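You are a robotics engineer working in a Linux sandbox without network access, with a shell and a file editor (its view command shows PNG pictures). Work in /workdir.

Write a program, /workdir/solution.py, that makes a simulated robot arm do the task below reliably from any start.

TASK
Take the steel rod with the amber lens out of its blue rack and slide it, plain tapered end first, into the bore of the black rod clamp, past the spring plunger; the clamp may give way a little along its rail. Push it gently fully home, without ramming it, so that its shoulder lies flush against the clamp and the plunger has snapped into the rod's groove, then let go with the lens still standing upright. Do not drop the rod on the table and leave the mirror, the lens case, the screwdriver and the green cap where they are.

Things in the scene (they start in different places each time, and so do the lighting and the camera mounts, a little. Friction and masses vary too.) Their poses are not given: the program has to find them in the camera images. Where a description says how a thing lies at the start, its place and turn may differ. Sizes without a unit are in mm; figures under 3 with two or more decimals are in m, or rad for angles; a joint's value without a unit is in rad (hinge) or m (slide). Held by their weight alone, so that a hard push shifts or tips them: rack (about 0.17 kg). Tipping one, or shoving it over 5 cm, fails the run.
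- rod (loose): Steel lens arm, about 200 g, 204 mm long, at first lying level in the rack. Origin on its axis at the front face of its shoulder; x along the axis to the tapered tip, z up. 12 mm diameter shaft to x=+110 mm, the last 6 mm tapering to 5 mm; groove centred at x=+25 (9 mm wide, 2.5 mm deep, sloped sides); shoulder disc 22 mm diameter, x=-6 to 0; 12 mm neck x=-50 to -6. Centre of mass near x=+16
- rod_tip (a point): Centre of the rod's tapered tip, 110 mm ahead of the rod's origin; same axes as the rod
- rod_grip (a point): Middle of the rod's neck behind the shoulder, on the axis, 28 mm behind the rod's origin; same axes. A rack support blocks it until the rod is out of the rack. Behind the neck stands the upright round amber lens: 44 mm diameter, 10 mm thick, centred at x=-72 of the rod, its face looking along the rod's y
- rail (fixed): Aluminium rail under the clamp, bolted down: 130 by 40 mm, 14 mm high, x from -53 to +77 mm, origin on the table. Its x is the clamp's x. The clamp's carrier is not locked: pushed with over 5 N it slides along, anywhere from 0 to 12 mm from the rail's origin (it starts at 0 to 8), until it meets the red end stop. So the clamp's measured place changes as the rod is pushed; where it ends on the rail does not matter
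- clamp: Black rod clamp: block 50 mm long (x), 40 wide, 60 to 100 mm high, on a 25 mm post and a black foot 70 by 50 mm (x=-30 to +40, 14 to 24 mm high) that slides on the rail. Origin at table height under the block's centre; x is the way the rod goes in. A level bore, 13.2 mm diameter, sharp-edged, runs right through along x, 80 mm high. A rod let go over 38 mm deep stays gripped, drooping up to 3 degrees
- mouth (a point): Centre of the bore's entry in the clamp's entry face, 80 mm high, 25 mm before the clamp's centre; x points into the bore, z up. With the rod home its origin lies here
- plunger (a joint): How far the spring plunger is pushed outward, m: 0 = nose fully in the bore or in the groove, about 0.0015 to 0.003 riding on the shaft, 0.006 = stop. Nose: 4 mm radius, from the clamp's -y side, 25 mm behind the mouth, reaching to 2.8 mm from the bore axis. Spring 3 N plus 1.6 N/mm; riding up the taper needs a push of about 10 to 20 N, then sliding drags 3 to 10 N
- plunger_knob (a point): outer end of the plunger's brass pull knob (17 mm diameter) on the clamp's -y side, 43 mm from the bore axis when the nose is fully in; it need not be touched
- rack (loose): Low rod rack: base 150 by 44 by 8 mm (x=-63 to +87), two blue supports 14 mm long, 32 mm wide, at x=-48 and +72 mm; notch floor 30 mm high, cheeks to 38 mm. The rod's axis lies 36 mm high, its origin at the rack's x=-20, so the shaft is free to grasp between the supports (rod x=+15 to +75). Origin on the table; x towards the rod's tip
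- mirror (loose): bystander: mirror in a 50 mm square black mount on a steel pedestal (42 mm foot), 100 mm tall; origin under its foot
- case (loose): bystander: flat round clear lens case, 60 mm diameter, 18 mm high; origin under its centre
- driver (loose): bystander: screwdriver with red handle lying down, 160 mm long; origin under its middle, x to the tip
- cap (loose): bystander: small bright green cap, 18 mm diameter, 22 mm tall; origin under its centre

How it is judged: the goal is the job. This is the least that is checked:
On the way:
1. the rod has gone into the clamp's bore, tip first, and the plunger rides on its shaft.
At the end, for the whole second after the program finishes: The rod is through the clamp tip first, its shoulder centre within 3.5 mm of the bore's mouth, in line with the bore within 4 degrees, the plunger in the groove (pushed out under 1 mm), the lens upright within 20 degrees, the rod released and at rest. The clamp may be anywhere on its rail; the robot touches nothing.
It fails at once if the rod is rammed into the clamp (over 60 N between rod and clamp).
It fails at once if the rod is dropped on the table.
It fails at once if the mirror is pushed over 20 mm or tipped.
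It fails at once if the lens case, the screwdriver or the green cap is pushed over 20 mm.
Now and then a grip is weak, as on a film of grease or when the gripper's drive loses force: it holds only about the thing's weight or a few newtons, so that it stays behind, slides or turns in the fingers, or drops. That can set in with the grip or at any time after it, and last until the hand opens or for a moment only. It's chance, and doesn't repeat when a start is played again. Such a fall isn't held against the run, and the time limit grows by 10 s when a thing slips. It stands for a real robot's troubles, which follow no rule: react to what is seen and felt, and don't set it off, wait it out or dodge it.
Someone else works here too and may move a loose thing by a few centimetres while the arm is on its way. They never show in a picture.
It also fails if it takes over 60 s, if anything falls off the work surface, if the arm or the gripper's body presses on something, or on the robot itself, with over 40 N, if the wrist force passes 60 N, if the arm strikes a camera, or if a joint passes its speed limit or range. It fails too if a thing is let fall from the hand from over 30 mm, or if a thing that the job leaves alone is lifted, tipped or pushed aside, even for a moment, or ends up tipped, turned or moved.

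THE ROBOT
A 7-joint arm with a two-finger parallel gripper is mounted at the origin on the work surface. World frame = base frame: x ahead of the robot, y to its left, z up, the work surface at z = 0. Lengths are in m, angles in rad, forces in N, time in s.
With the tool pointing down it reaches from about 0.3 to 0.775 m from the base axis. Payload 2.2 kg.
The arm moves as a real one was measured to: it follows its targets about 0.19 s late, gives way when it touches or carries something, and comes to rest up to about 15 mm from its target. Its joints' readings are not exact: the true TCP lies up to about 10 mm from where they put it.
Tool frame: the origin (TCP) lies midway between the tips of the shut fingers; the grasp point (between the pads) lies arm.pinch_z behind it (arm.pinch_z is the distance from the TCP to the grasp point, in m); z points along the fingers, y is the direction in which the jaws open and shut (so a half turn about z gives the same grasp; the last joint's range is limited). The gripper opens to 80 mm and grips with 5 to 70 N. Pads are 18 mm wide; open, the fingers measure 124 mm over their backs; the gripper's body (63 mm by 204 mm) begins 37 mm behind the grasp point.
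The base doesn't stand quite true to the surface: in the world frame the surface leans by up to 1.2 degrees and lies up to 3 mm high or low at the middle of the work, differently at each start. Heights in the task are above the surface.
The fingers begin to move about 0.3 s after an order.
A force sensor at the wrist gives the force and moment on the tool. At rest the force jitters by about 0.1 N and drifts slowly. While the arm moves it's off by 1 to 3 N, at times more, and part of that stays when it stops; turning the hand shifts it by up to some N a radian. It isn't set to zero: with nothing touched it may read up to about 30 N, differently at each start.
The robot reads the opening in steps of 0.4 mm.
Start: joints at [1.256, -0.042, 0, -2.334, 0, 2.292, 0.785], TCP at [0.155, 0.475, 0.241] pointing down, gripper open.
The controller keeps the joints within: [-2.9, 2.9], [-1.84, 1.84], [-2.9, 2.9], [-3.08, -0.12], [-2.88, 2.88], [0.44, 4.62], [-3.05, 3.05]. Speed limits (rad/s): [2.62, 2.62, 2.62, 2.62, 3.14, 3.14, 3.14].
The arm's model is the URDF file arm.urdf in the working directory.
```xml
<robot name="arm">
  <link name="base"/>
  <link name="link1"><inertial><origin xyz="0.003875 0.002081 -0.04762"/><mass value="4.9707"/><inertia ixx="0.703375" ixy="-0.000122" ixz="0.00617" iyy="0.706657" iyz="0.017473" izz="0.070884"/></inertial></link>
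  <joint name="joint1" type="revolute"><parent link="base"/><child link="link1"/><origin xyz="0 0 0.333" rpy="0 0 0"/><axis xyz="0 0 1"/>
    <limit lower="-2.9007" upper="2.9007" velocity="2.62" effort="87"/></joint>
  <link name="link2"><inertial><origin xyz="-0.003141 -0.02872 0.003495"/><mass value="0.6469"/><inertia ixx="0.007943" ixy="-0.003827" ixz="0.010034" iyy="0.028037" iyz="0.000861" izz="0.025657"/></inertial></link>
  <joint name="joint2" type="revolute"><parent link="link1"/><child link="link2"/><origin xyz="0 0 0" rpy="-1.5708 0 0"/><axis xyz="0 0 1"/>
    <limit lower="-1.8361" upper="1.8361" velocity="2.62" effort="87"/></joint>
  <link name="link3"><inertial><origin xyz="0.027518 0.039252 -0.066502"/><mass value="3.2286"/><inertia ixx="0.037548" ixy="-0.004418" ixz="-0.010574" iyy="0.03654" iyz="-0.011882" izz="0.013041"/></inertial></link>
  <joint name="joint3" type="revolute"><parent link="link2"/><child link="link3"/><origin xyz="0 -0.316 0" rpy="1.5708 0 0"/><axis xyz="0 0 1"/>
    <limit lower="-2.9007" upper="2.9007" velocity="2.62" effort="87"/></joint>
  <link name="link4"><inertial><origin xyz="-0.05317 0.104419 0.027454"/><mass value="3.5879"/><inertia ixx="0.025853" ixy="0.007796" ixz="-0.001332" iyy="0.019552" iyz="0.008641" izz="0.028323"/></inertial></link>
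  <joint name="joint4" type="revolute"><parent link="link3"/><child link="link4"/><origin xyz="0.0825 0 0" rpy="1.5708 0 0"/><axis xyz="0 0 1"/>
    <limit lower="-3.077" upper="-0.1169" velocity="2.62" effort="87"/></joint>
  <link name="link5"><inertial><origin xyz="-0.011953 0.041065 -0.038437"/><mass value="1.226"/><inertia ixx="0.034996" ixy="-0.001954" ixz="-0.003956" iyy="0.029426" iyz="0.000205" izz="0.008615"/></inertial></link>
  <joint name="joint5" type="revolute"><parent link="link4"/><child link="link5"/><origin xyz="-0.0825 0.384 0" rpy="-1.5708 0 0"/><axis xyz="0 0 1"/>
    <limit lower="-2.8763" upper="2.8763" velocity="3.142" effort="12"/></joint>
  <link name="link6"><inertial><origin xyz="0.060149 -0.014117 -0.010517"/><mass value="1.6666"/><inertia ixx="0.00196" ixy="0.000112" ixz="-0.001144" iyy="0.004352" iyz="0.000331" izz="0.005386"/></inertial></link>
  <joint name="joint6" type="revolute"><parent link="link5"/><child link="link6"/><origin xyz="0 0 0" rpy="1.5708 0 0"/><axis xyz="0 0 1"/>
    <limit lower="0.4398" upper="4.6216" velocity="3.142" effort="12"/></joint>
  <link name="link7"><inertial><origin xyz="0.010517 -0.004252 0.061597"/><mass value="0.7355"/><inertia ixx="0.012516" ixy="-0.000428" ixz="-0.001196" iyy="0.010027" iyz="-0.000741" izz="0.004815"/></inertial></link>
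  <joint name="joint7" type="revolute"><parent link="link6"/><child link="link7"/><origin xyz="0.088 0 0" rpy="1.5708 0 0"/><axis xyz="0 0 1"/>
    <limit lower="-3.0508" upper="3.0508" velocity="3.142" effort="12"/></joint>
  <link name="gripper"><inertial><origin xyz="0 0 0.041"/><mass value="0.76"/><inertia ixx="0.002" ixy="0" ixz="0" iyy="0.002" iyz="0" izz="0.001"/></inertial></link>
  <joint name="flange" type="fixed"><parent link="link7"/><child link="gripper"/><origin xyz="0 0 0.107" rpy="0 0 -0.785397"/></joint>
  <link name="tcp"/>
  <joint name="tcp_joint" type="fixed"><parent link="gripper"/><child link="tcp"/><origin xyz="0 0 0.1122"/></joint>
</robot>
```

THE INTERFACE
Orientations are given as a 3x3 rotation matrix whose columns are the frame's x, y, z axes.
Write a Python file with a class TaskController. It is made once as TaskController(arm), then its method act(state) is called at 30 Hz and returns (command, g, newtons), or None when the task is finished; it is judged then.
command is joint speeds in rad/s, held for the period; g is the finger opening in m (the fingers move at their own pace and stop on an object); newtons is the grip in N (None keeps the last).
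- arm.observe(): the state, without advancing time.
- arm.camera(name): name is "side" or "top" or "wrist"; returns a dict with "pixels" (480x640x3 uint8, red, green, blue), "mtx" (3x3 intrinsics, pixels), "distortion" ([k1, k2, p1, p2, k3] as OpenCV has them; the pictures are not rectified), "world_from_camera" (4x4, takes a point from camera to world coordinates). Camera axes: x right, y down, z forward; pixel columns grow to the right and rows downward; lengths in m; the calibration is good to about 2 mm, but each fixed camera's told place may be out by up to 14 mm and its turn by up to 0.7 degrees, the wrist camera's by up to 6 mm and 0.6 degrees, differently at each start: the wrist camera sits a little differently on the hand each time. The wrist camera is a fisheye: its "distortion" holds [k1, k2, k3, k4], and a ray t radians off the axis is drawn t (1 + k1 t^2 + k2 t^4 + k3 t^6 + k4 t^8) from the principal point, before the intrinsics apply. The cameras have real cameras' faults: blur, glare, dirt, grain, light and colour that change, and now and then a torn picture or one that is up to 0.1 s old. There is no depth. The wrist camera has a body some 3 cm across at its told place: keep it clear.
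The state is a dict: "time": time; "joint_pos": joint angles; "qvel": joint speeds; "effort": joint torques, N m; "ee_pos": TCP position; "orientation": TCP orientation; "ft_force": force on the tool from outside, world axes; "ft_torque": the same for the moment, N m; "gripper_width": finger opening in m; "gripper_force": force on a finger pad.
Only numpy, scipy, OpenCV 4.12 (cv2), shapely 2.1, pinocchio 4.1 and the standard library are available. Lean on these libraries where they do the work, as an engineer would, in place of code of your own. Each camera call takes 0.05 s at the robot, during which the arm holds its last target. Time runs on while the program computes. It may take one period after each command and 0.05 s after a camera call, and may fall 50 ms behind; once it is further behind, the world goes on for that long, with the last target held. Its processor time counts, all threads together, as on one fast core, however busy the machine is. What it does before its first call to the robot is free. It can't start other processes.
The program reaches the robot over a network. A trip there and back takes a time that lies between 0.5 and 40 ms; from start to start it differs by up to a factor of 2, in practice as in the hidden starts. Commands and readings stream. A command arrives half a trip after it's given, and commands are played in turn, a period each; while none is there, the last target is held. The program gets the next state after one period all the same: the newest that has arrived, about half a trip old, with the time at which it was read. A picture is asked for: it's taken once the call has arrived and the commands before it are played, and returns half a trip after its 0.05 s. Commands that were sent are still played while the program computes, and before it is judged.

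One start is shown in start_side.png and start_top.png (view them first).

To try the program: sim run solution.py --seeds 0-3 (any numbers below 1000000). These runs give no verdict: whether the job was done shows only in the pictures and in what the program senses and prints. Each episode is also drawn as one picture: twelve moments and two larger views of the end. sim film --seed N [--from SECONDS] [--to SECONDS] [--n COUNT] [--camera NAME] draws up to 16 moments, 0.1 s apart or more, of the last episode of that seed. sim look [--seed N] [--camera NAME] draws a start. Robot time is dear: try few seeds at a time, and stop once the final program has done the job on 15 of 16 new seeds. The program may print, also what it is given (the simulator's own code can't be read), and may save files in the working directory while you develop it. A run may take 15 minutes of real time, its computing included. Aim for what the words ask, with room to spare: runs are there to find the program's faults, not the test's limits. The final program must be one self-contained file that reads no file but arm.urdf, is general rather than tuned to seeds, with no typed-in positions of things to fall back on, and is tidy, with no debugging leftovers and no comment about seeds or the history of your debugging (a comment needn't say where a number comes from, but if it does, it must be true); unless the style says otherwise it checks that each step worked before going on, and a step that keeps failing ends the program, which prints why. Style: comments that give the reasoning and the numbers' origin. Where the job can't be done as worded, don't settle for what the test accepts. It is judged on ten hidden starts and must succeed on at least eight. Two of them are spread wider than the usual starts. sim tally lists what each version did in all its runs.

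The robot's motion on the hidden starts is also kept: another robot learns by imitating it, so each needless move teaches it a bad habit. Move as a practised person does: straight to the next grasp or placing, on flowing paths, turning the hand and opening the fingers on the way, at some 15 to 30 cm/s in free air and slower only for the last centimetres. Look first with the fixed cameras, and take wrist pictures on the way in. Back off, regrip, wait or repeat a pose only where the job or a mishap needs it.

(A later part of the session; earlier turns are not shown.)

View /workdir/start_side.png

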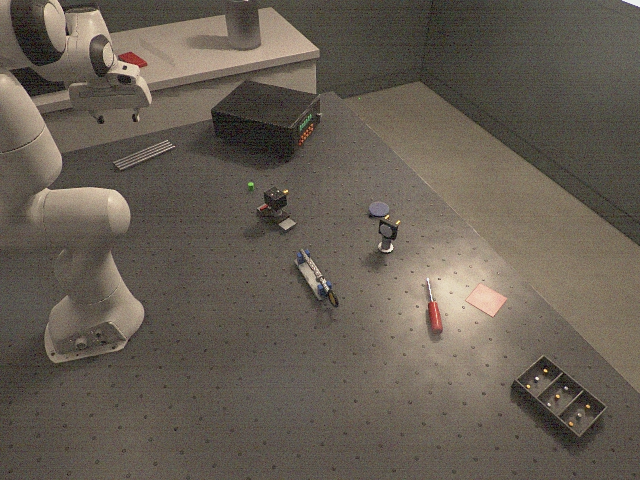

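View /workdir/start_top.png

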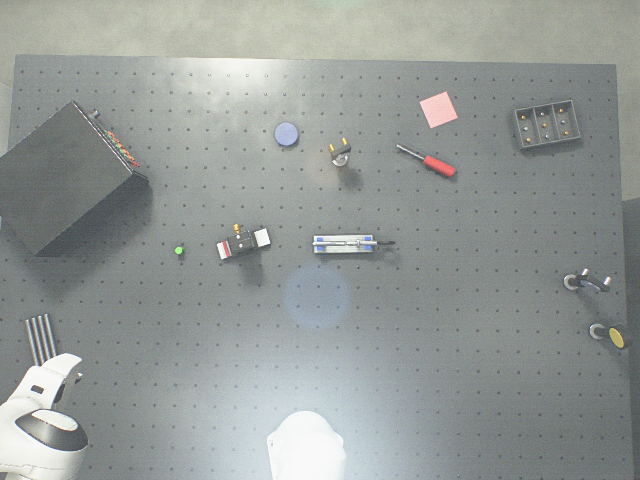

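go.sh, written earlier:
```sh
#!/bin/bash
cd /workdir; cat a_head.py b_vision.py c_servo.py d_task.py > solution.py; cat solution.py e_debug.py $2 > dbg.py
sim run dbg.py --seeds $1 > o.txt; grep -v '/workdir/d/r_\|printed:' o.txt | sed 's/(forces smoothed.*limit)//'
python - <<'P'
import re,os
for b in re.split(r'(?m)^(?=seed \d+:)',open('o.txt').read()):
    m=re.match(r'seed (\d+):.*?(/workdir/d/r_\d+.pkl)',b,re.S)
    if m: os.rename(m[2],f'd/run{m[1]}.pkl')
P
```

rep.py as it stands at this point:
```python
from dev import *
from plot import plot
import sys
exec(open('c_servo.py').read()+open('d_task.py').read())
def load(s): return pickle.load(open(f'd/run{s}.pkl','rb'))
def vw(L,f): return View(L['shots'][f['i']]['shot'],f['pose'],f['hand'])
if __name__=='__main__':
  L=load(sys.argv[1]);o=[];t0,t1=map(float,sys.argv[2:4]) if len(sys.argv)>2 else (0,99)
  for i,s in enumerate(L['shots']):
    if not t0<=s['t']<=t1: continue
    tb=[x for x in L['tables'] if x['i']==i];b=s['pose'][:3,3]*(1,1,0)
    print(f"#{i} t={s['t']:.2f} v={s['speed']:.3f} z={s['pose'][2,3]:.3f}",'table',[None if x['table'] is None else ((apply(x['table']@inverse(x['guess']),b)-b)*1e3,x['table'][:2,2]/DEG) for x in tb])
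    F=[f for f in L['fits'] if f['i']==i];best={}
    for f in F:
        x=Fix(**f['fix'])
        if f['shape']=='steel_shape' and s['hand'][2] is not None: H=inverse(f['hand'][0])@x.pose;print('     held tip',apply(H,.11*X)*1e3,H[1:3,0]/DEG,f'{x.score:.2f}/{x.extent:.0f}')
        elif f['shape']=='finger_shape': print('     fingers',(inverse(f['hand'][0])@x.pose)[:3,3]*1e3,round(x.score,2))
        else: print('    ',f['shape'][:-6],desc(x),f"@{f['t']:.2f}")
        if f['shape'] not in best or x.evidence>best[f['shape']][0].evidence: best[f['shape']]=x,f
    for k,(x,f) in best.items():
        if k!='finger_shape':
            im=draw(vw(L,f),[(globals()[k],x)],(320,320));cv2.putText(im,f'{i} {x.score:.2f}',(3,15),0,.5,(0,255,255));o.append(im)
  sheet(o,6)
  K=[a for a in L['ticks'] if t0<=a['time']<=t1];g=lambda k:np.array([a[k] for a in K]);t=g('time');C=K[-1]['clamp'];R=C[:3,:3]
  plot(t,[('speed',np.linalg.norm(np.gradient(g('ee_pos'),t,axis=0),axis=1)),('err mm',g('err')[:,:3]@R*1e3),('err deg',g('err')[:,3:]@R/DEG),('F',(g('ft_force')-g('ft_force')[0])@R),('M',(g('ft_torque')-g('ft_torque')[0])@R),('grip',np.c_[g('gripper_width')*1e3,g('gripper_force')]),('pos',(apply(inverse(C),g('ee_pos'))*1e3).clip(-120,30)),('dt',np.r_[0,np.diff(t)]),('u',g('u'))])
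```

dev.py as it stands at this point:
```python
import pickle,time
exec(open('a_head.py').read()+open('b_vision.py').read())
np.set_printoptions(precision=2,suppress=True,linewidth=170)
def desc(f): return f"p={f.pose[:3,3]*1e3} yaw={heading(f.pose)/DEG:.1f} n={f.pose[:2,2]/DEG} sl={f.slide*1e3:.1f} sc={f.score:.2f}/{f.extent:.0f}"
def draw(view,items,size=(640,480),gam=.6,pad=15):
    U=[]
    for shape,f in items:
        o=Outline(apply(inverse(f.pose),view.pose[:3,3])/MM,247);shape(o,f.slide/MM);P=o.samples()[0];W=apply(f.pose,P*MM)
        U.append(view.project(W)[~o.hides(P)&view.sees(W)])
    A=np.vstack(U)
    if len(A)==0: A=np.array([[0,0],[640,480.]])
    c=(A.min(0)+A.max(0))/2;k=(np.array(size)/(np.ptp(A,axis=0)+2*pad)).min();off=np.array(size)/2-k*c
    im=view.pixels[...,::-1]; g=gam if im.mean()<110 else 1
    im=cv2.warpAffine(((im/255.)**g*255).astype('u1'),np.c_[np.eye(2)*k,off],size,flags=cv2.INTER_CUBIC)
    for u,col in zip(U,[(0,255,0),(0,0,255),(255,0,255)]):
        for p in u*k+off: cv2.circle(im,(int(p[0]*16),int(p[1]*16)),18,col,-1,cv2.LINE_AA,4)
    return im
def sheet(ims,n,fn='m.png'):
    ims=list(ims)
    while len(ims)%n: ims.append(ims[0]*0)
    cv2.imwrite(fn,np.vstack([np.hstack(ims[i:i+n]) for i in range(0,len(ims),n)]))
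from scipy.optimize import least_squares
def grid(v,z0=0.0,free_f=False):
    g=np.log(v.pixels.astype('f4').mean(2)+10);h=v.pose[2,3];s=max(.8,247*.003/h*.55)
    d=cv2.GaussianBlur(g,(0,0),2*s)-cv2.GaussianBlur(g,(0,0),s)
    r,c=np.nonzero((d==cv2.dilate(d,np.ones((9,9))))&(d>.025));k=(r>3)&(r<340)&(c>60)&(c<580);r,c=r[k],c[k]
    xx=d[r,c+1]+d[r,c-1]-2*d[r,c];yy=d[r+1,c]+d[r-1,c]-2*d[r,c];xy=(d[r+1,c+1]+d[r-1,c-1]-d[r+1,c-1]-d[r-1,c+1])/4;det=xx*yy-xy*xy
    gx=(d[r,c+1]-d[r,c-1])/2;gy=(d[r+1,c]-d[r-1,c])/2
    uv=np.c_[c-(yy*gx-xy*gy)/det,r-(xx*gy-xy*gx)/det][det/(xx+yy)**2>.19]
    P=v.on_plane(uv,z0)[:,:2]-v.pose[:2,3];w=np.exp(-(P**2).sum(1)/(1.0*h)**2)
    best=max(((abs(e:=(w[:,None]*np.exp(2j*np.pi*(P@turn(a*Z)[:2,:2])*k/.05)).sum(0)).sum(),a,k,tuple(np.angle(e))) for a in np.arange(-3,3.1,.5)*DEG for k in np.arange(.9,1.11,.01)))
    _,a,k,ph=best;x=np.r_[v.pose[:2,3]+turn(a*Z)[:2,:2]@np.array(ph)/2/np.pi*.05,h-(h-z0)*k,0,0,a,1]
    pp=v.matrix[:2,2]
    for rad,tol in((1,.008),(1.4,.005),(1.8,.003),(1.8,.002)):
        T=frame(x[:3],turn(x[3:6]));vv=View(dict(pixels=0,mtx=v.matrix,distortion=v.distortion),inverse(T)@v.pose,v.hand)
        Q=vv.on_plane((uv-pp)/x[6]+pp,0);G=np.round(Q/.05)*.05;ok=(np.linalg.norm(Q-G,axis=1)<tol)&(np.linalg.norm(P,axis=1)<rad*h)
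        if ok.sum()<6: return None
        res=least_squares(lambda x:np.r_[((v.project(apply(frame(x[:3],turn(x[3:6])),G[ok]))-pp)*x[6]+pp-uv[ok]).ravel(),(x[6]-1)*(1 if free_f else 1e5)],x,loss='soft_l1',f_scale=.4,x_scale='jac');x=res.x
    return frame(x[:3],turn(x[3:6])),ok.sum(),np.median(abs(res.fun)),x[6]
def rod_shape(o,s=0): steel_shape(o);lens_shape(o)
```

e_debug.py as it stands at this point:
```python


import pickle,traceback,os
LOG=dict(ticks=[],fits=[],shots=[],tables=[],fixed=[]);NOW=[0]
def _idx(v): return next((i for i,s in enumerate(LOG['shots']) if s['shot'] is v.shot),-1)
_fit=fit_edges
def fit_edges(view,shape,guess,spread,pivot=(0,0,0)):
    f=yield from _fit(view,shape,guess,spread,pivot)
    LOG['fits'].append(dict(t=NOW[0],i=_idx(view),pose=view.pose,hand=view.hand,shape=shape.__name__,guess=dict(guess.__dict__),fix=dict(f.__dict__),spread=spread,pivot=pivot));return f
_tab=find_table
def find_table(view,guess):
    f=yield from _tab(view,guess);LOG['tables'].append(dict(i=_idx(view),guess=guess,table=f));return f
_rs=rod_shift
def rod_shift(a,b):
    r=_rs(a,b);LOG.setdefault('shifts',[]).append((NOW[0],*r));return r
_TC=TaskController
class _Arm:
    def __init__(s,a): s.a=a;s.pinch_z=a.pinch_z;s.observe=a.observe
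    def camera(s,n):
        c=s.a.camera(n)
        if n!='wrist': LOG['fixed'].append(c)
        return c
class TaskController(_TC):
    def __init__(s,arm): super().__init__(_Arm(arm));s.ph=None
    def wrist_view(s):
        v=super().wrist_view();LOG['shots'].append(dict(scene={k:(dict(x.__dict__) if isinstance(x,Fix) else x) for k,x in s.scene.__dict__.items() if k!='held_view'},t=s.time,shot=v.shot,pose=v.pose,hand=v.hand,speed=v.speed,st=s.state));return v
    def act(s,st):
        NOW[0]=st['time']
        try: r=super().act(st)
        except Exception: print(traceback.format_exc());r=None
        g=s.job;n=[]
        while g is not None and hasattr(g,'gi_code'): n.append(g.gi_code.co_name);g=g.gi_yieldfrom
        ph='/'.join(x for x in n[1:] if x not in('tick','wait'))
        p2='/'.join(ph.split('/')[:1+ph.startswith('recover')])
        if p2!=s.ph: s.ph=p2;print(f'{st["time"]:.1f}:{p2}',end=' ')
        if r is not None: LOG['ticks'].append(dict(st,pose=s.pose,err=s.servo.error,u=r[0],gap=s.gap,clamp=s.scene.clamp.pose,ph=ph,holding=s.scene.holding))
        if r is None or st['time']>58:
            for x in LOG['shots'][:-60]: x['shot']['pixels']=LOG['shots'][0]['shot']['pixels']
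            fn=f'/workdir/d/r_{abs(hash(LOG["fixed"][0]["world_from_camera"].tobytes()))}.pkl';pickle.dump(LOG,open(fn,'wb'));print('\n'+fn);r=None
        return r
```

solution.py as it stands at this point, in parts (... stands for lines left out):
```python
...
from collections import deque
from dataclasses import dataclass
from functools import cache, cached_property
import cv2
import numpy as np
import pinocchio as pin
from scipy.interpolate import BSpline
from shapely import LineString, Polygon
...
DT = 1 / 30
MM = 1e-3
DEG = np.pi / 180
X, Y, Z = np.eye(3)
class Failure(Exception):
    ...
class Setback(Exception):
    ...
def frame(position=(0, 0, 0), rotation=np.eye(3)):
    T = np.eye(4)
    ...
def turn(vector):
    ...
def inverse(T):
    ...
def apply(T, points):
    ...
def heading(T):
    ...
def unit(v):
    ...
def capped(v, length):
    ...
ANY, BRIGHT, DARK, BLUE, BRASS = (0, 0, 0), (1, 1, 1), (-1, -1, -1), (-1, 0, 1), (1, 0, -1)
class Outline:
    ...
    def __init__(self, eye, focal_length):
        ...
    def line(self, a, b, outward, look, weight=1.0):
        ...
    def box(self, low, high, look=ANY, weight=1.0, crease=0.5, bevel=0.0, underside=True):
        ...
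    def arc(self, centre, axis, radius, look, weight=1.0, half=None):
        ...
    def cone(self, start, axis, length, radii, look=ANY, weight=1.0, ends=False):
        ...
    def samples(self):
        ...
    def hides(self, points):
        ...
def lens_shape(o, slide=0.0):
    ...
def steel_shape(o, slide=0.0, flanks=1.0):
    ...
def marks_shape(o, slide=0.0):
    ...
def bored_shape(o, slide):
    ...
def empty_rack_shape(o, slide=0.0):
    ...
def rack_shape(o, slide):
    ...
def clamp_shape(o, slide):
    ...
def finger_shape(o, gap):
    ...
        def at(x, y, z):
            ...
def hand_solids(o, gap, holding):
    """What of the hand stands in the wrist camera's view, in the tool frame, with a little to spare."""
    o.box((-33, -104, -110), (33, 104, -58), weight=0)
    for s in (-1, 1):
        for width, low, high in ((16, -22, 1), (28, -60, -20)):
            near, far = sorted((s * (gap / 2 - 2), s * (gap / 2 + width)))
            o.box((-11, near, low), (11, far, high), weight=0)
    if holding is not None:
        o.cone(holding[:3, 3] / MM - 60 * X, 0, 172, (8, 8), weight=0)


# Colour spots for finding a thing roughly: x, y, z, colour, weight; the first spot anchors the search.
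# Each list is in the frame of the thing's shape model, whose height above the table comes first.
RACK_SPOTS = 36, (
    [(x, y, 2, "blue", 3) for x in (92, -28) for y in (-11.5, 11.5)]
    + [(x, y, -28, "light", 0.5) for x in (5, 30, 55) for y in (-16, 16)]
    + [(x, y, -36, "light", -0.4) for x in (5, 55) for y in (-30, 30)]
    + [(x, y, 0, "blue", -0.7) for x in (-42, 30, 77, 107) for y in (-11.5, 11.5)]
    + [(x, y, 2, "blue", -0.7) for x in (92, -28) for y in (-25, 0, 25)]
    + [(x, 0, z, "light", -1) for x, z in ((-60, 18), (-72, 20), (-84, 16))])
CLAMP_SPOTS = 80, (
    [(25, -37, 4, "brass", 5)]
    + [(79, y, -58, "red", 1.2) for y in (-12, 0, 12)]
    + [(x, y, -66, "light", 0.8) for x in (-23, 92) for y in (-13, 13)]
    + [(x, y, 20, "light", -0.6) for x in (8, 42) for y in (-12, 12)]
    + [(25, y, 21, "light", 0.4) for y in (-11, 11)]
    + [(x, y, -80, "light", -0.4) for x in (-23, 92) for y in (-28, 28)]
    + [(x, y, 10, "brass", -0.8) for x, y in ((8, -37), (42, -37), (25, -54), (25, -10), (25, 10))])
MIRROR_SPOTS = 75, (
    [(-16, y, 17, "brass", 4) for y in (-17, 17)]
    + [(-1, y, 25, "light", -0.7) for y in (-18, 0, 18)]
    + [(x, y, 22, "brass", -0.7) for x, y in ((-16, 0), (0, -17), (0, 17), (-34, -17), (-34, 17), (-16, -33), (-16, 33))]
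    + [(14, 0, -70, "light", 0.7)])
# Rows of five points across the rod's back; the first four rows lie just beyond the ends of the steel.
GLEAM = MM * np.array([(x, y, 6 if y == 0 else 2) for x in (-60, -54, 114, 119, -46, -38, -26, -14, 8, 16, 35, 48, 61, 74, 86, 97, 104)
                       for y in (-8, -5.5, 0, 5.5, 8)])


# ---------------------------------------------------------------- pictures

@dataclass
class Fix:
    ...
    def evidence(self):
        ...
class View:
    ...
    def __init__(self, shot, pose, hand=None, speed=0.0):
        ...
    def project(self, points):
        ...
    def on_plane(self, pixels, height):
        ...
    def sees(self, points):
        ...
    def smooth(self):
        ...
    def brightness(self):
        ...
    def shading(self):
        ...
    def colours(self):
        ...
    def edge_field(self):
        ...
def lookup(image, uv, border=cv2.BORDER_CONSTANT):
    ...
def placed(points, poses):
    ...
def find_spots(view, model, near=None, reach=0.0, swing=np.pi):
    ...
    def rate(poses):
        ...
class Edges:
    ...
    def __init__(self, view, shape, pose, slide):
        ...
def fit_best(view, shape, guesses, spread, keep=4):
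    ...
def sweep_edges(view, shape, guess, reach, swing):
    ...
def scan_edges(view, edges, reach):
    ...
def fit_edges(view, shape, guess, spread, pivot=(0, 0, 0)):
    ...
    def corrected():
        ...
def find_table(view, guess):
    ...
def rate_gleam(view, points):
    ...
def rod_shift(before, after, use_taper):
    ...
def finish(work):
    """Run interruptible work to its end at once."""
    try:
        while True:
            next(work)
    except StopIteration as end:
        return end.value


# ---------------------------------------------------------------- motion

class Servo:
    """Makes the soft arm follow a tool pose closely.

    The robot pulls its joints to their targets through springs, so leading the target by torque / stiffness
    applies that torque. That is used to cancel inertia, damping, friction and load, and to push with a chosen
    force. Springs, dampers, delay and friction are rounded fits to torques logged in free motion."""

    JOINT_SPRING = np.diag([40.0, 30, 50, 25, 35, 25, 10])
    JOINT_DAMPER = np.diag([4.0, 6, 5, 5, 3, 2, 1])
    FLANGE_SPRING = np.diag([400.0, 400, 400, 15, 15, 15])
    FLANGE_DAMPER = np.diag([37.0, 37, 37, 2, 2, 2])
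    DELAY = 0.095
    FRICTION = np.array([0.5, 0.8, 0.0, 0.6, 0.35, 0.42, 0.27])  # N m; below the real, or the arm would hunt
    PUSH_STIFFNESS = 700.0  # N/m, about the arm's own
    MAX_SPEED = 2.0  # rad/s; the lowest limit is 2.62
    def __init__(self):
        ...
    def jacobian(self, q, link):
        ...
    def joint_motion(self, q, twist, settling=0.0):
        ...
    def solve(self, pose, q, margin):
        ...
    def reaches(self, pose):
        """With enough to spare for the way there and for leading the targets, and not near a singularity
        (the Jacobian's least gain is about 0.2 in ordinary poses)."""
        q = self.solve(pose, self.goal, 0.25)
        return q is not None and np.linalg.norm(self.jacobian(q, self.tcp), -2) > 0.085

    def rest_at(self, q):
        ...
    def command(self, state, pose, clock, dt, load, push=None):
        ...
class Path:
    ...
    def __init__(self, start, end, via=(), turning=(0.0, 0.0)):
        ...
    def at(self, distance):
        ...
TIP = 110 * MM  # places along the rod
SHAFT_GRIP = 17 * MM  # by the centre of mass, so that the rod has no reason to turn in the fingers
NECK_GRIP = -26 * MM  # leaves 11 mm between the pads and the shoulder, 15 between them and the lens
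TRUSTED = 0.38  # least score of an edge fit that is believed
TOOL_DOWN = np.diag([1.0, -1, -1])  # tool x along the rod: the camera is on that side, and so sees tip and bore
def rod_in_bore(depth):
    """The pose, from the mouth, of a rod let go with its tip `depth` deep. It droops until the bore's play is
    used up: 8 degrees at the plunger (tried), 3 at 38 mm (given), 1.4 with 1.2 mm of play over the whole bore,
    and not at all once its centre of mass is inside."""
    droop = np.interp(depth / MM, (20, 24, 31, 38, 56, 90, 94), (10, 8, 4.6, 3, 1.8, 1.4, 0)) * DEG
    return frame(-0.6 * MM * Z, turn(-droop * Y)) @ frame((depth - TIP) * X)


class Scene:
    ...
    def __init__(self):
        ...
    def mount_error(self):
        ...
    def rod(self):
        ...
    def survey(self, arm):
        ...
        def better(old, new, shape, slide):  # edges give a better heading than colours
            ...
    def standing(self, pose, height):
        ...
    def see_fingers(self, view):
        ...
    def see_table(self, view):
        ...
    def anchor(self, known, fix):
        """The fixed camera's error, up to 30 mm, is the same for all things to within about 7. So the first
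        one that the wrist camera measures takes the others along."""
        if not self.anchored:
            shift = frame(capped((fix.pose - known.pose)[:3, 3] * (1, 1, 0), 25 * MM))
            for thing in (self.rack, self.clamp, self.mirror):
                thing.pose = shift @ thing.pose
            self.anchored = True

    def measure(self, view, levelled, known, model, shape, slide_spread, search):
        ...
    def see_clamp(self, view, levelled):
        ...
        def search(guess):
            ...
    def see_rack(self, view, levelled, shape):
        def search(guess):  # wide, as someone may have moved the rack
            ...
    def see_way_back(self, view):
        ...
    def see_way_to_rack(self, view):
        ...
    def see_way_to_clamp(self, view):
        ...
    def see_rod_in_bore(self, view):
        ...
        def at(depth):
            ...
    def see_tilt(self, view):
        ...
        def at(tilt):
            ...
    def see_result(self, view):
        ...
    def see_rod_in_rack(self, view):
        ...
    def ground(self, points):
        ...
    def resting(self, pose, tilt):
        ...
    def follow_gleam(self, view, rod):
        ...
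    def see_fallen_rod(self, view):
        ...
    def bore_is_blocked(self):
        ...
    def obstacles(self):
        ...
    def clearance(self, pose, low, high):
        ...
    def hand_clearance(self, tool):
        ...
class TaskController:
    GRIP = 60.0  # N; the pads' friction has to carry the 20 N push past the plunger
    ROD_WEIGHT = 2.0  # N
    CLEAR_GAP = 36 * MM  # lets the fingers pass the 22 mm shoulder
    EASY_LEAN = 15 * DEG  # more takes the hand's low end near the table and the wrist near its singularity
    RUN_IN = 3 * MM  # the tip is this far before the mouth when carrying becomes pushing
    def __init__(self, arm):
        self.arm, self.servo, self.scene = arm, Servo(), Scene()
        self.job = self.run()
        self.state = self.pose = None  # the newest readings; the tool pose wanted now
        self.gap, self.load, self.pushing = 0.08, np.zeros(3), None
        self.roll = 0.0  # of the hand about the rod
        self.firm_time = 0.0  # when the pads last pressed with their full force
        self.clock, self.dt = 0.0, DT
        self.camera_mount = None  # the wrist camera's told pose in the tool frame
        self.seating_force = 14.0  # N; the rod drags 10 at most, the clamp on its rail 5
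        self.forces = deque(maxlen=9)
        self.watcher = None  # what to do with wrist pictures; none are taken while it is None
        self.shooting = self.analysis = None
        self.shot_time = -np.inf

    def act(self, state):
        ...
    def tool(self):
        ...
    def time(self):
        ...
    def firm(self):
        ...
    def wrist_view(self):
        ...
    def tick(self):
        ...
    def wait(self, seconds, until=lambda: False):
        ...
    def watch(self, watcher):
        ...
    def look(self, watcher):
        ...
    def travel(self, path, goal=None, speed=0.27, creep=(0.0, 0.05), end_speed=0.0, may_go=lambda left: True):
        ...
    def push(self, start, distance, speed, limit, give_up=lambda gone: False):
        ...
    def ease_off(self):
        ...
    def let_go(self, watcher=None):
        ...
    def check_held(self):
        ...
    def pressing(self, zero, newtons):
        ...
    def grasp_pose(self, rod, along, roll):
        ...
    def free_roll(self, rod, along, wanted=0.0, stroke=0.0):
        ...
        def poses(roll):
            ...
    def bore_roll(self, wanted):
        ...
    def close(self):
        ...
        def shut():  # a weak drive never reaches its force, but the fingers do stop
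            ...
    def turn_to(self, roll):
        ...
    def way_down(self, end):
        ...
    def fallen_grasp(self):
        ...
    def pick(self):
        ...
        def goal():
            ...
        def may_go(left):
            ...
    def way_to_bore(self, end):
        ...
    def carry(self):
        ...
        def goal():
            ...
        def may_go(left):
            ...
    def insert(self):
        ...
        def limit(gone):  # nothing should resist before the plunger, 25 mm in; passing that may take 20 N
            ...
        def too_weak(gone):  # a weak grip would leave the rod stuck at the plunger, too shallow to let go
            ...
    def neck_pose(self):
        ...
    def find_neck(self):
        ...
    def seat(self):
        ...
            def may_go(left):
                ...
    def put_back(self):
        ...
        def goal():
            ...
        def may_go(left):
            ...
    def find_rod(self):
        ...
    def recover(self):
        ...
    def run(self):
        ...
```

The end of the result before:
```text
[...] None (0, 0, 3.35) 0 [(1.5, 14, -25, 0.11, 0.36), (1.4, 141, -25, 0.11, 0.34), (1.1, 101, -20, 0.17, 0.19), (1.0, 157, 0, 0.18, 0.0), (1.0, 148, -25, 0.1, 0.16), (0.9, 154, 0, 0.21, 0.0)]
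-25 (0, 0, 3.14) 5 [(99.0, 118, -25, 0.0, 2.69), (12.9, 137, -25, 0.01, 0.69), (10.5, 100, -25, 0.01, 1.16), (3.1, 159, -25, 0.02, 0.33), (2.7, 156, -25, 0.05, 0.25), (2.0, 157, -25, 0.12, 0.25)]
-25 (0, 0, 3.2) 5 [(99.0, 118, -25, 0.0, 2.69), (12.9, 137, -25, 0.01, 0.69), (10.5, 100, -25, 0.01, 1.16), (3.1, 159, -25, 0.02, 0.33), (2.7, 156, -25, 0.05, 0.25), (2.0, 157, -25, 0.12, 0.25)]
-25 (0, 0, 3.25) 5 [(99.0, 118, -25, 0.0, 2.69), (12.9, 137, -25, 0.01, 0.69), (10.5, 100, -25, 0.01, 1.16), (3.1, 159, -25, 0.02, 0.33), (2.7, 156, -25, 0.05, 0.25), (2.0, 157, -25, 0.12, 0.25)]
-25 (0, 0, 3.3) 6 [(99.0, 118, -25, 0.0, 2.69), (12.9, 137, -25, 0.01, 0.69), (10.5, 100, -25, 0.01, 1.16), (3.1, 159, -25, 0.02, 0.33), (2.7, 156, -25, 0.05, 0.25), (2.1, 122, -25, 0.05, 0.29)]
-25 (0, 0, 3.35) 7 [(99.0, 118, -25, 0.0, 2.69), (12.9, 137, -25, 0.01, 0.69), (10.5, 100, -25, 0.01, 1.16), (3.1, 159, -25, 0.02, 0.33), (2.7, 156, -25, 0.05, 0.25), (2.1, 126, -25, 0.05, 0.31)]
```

```bash
cd /workdir && python - <<'E'
def sub(f,a,b):
    s=open(f).read();assert s.count(a)==1,(a,s.count(a));open(f,'w').write(s.replace(a,b))
c,d,v='c_servo.py','d_task.py','b_vision.py'
sub(c,"self.SG","3.2")
sub(c,'''and not near a singularity
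        (the Jacobian's least gain is about 0.2 in ordinary poses)."""''','''the wrist hardly bent past
        straight, and no singularity near (the Jacobian's least gain is about 0.2 in ordinary poses)."""''')
sub(c,"    FRICTION = np.array([0.5, 0.8, 0.0, 0.6, 0.35, 0.42, 0.27])  # N m; below the real, or the arm would hunt\n",
"    # N m; below the real, or the arm would hunt. None for joint 3, which is mostly meant to stick.\n    FRICTION = np.array([0.5, 0.8, 0.0, 0.6, 0.35, 0.42, 0.27])\n")
sub(v,'''GLEAM = MM * np.array([(x, y, 6 if y == 0 else 2) for x in''','''GLEAM = MM * np.array([(x, y, 6 if y == 0 else 2)
                       for x in''')
sub(v,'''-0.7) for x, y in ((-16, 0), (0, -17)''','''-0.7)
       for x, y in ((-16, 0), (0, -17)''')
sub(d,"8 degrees at the plunger (tried)","8 degrees at the plunger (measured)")
sub(d,"""The fixed camera's error, up to 30 mm, is the same for all things to within about 7.""","""The fixed camera's error, up to some 30 mm, is the same for all things to about 7.""")
sub(d,"the rod drags 10 at most, the clamp on its rail 5","over the rod's drag (10 at most) and the clamp's on its rail (5)")
E
cat a_head.py b_vision.py c_servo.py d_task.py > solution.py; awk 'length>120{print FNR": "$0}' solution.py; grep -n -i 'seed\|debug\|open(\|pickle' solution.py; python - <<'E'
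import ast,re
s=open('/workdir/solution.py').read();t=ast.parse(s)
N={n.name for n in ast.walk(t) if isinstance(n,(ast.FunctionDef,ast.ClassDef))}|{n.id for n in ast.walk(t) if isinstance(n,ast.Name)}|{n.attr for n in ast.walk(t) if isinstance(n,ast.Attribute) and isinstance(n.ctx,ast.Store)}
import builtins
print([n for n in N if len(re.findall(r'\b'+n+r'\b',s))<2 and not hasattr(builtins,n)])
E
```

```text
497:         scores.extend(np.einsum("pnc,nc->p", lookup(field, view.project(placed(points, poses[k:k + 1500])) / 2), wanted))
576:     peaks = (dark == cv2.dilate(dark, np.ones((9, 9), np.uint8))) & (dark > max(0.02, 5 * np.median(np.abs(dark[::5, ::5]))))
879:                 reverse = finish(find_spots(view, RACK_SPOTS, rack.pose @ frame(64 * MM * X, turn(np.pi * Z)), 0.01, 4 * DEG))
961:         if distance < 0.32 and view.sees(apply(self.clamp.pose, np.array([(0, 15, 0), (0, -15, 0), (0, 0, 20)]) * MM)).any():
997:                 fix = yield from find_spots(view, MIRROR_SPOTS, self.standing(self.mirror.pose, 75 * MM), 0.07, 32 * DEG)
1227:         yield self.servo.command(self.state, self.pose, self.clock, self.dt, self.load, self.pushing), self.gap, self.GRIP
1515:         gone, _ = yield from self.push(self.pose, self.RUN_IN + depth, lambda gone: 0.04 if gone < 0.04 else 0.055, limit, too_weak)
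1566:         gone, stopped = yield from self.push(start, home + 30 * MM, lambda gone: 0.045 if gone < home - 14 * MM else 0.025,
['TaskController', 'act']
```

```bash
cd /workdir && python - <<'E'
def sub(f,a,b):
    s=open(f).read();assert s.count(a)==1,(a,s.count(a));open(f,'w').write(s.replace(a,b))
c,d,v='c_servo.py','d_task.py','b_vision.py'
sub(v,'''        scores.extend(np.einsum("pnc,nc->p", lookup(field, view.project(placed(points, poses[k:k + 1500])) / 2), wanted))''',
'''        uv = view.project(placed(points, poses[k:k + 1500]))
        scores.extend(np.einsum("pnc,nc->p", lookup(field, uv / 2), wanted))''')
sub(v,'''    peaks = (dark == cv2.dilate(dark, np.ones((9, 9), np.uint8))) & (dark > max(0.02, 5 * np.median(np.abs(dark[::5, ::5]))))''',
'''    grain = np.median(np.abs(dark[::5, ::5]))
    peaks = (dark == cv2.dilate(dark, np.ones((9, 9), np.uint8))) & (dark > max(0.02, 5 * grain))''')
sub(d,'''                reverse = finish(find_spots(view, RACK_SPOTS, rack.pose @ frame(64 * MM * X, turn(np.pi * Z)), 0.01, 4 * DEG))''',
'''                about_face = rack.pose @ frame(64 * MM * X, turn(np.pi * Z))
                reverse = finish(find_spots(view, RACK_SPOTS, about_face, 0.01, 4 * DEG))''')
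sub(d,'''        if distance < 0.32 and view.sees(apply(self.clamp.pose, np.array([(0, 15, 0), (0, -15, 0), (0, 0, 20)]) * MM)).any():''',
'''        front = apply(self.clamp.pose, np.array([(0, 15, 0), (0, -15, 0), (0, 0, 20)]) * MM)
        if distance < 0.32 and view.sees(front).any():''')
sub(d,'''                fix = yield from find_spots(view, MIRROR_SPOTS, self.standing(self.mirror.pose, 75 * MM), 0.07, 32 * DEG)''',
'''                guess = self.standing(self.mirror.pose, MIRROR_SPOTS[0] * MM)
                fix = yield from find_spots(view, MIRROR_SPOTS, guess, 0.07, 32 * DEG)''')
sub(d,'''        yield self.servo.command(self.state, self.pose, self.clock, self.dt, self.load, self.pushing), self.gap, self.GRIP''',
'''        speeds = self.servo.command(self.state, self.pose, self.clock, self.dt, self.load, self.pushing)
        yield speeds, self.gap, self.GRIP''')
sub(d,'''else 0.055, limit, too_weak)''','''else 0.055,
                                       limit, too_weak)''')
sub(d,'''home + 30 * MM, lambda gone''','''home + 30 * MM,
                                             lambda gone''')
E
cat a_head.py b_vision.py c_servo.py d_task.py > solution.py; md5sum solution.py; sim run solution.py --seeds 200-203
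```

```text
d899ee06ae6535a057ce2eaa0df671d1  solution.py
seed 200: ran (14.6 s, 0.11 s of it while the program computed)
  peaks (forces smoothed over 0.04 s; joint_speed as a share of its limit): {'wrist_N': 14.35, 'joint_speed': 0.28}
  printed:
    The rod is home (seen): shoulder 0.0 mm from the clamp, lens 2 degrees from upright.
seed 201: ran (38.39 s, 1.77 s of it while the program computed)
  peaks (forces smoothed over 0.04 s; joint_speed as a share of its limit): {'wrist_N': 25.3, 'joint_speed': 0.35}
  printed:
    At 14.0 s the rod is not fully home.
    At 17.6 s the rod is not fully home.
    At 21.4 s the rod is not fully home.
    At 25.5 s the rod is not fully home.
    At 29.4 s the rod is not fully home.
    At 33.0 s the rod is not fully home.
    Giving up: too many setbacks, the last being that the rod is not fully home.
seed 202: ran (15.35 s, 0.26 s of it while the program computed)
  peaks (forces smoothed over 0.04 s; joint_speed as a share of its limit): {'wrist_N': 14.1, 'joint_speed': 0.3}
  printed:
    The rod is home (seen): shoulder 0.0 mm from the clamp, lens 5 degrees from upright.
seed 203: ran (15.35 s, 0.57 s of it while the program computed)
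  peaks (forces smoothed over 0.04 s; joint_speed as a share of its limit): {'wrist_N': 14.83, 'joint_speed': 0.37}
  printed:
    The rod is home (seen): shoulder 0.0 mm from the clamp, lens 1 degrees from upright.
seed 200 drawn, picture: /workdir/pics/film_64_200.png
seed 201 drawn, picture: /workdir/pics/film_64_201.png
seed 202 drawn, picture: /workdir/pics/film_64_202.png
seed 203 drawn, picture: /workdir/pics/film_64_203.png
4 run
```

View /workdir/pics/film_64_201.png

```bash
cd /workdir && sed -i "s/st\['time'\]>58/st['time']>TMAX/; s/^import pickle,traceback,os/import pickle,traceback,os\nTMAX=58/" e_debug.py; printf '\nTMAX=18.5\n' > x_t.py; ./go.sh 201 x_t.py; python rep.py 201 9 20
```

View /workdir/m.png

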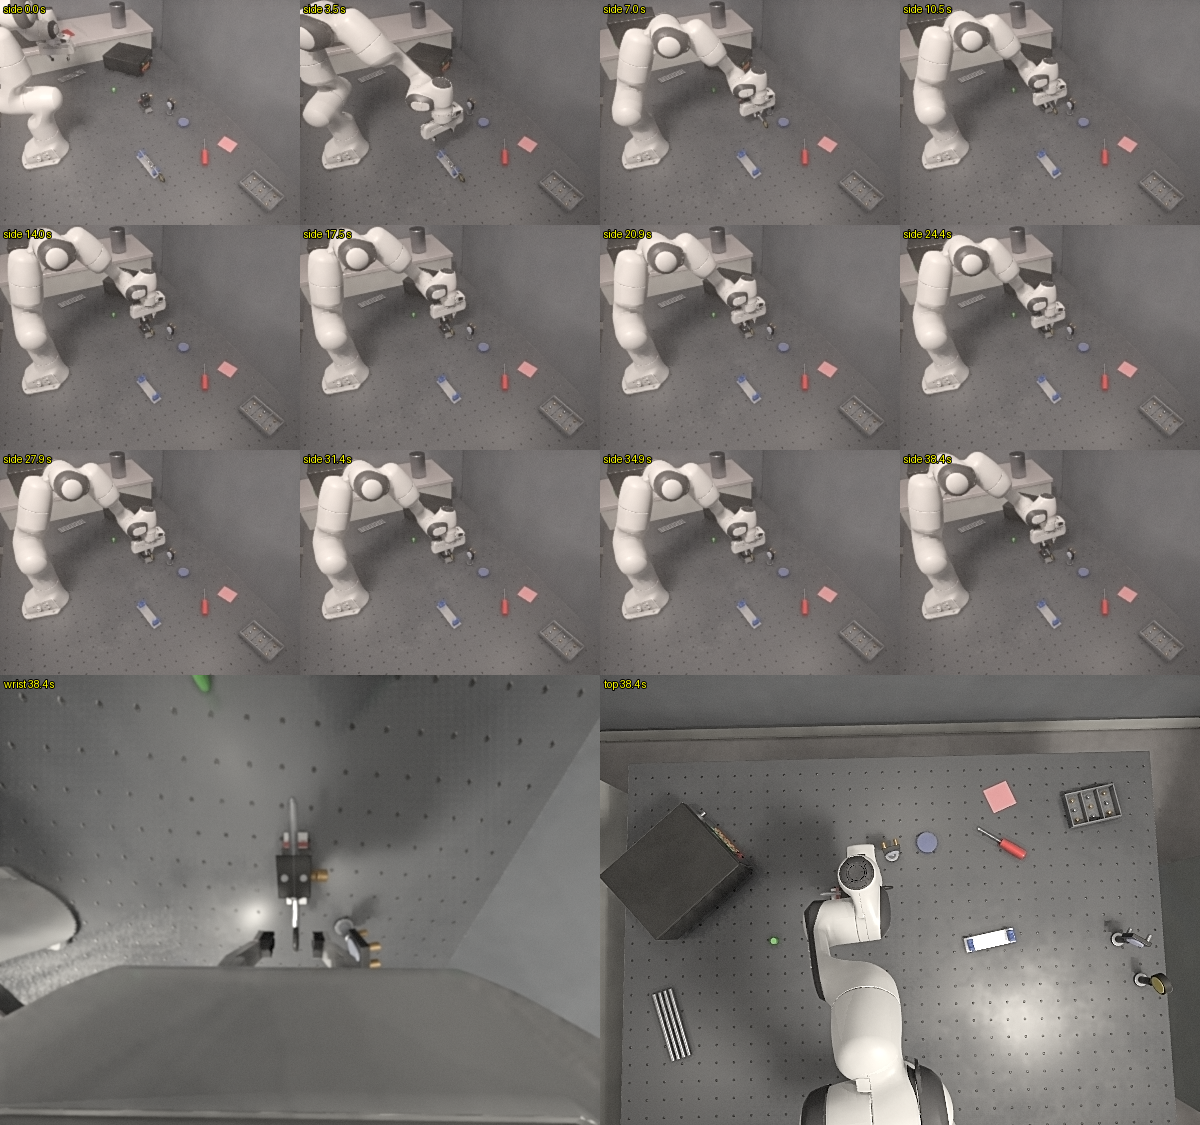

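```text
seed 201: ran (15.17 s, 0.05 s of it while the program computed)
  peaks : {'wrist_N': 13.81, 'joint_speed': 0.35}
    0.0:pick 4.9:carry 7.5:insert 9.9:seat The rod is home (seen): shoulder 0.0 mm from the clamp, lens 2 degrees from upright.
    13.8: 
seed 201 drawn, picture: /workdir/pics/film_65_201.png
1 run
#28 t=9.83 v=0.001 z=0.168 table [(array([0.82, 0.9 , 0.75]), array([-1.71, -0.52]))]
     clamp p=[561.4   83.15  85.47] yaw=93.9 n=[-1.71 -0.47] sl=-6.6 sc=0.57/224 @9.83
     bored p=[563.5   51.22  83.81] yaw=94.1 n=[-1.61 -2.01] sl=32.3 sc=0.80/17 @9.83
#29 t=13.82 v=0.005 z=0.241 table [(array([ 1.05, -0.29,  0.14]), array([-1.72, -0.48]))]
     clamp p=[561.86  88.9   85.5 ] yaw=93.8 n=[-1.72 -0.48] sl=-12.0 sc=0.75/203 @13.82
     bored p=[561.68  89.    84.87] yaw=94.3 n=[-1.72 -0.48] sl=0.0 sc=0.49/23 @13.82
     lens p=[562.14  89.35  84.5 ] yaw=93.9 n=[ 0.02 -0.36] sl=0.0 sc=0.86/27 @13.82
     lens p=[562.33  89.39  84.51] yaw=94.0 n=[-1.01 -0.42] sl=0.0 sc=0.86/27 @13.82
     lens p=[561.91  89.22  84.59] yaw=93.8 n=[ 1.18 -0.29] sl=0.0 sc=0.84/27 @13.82
```

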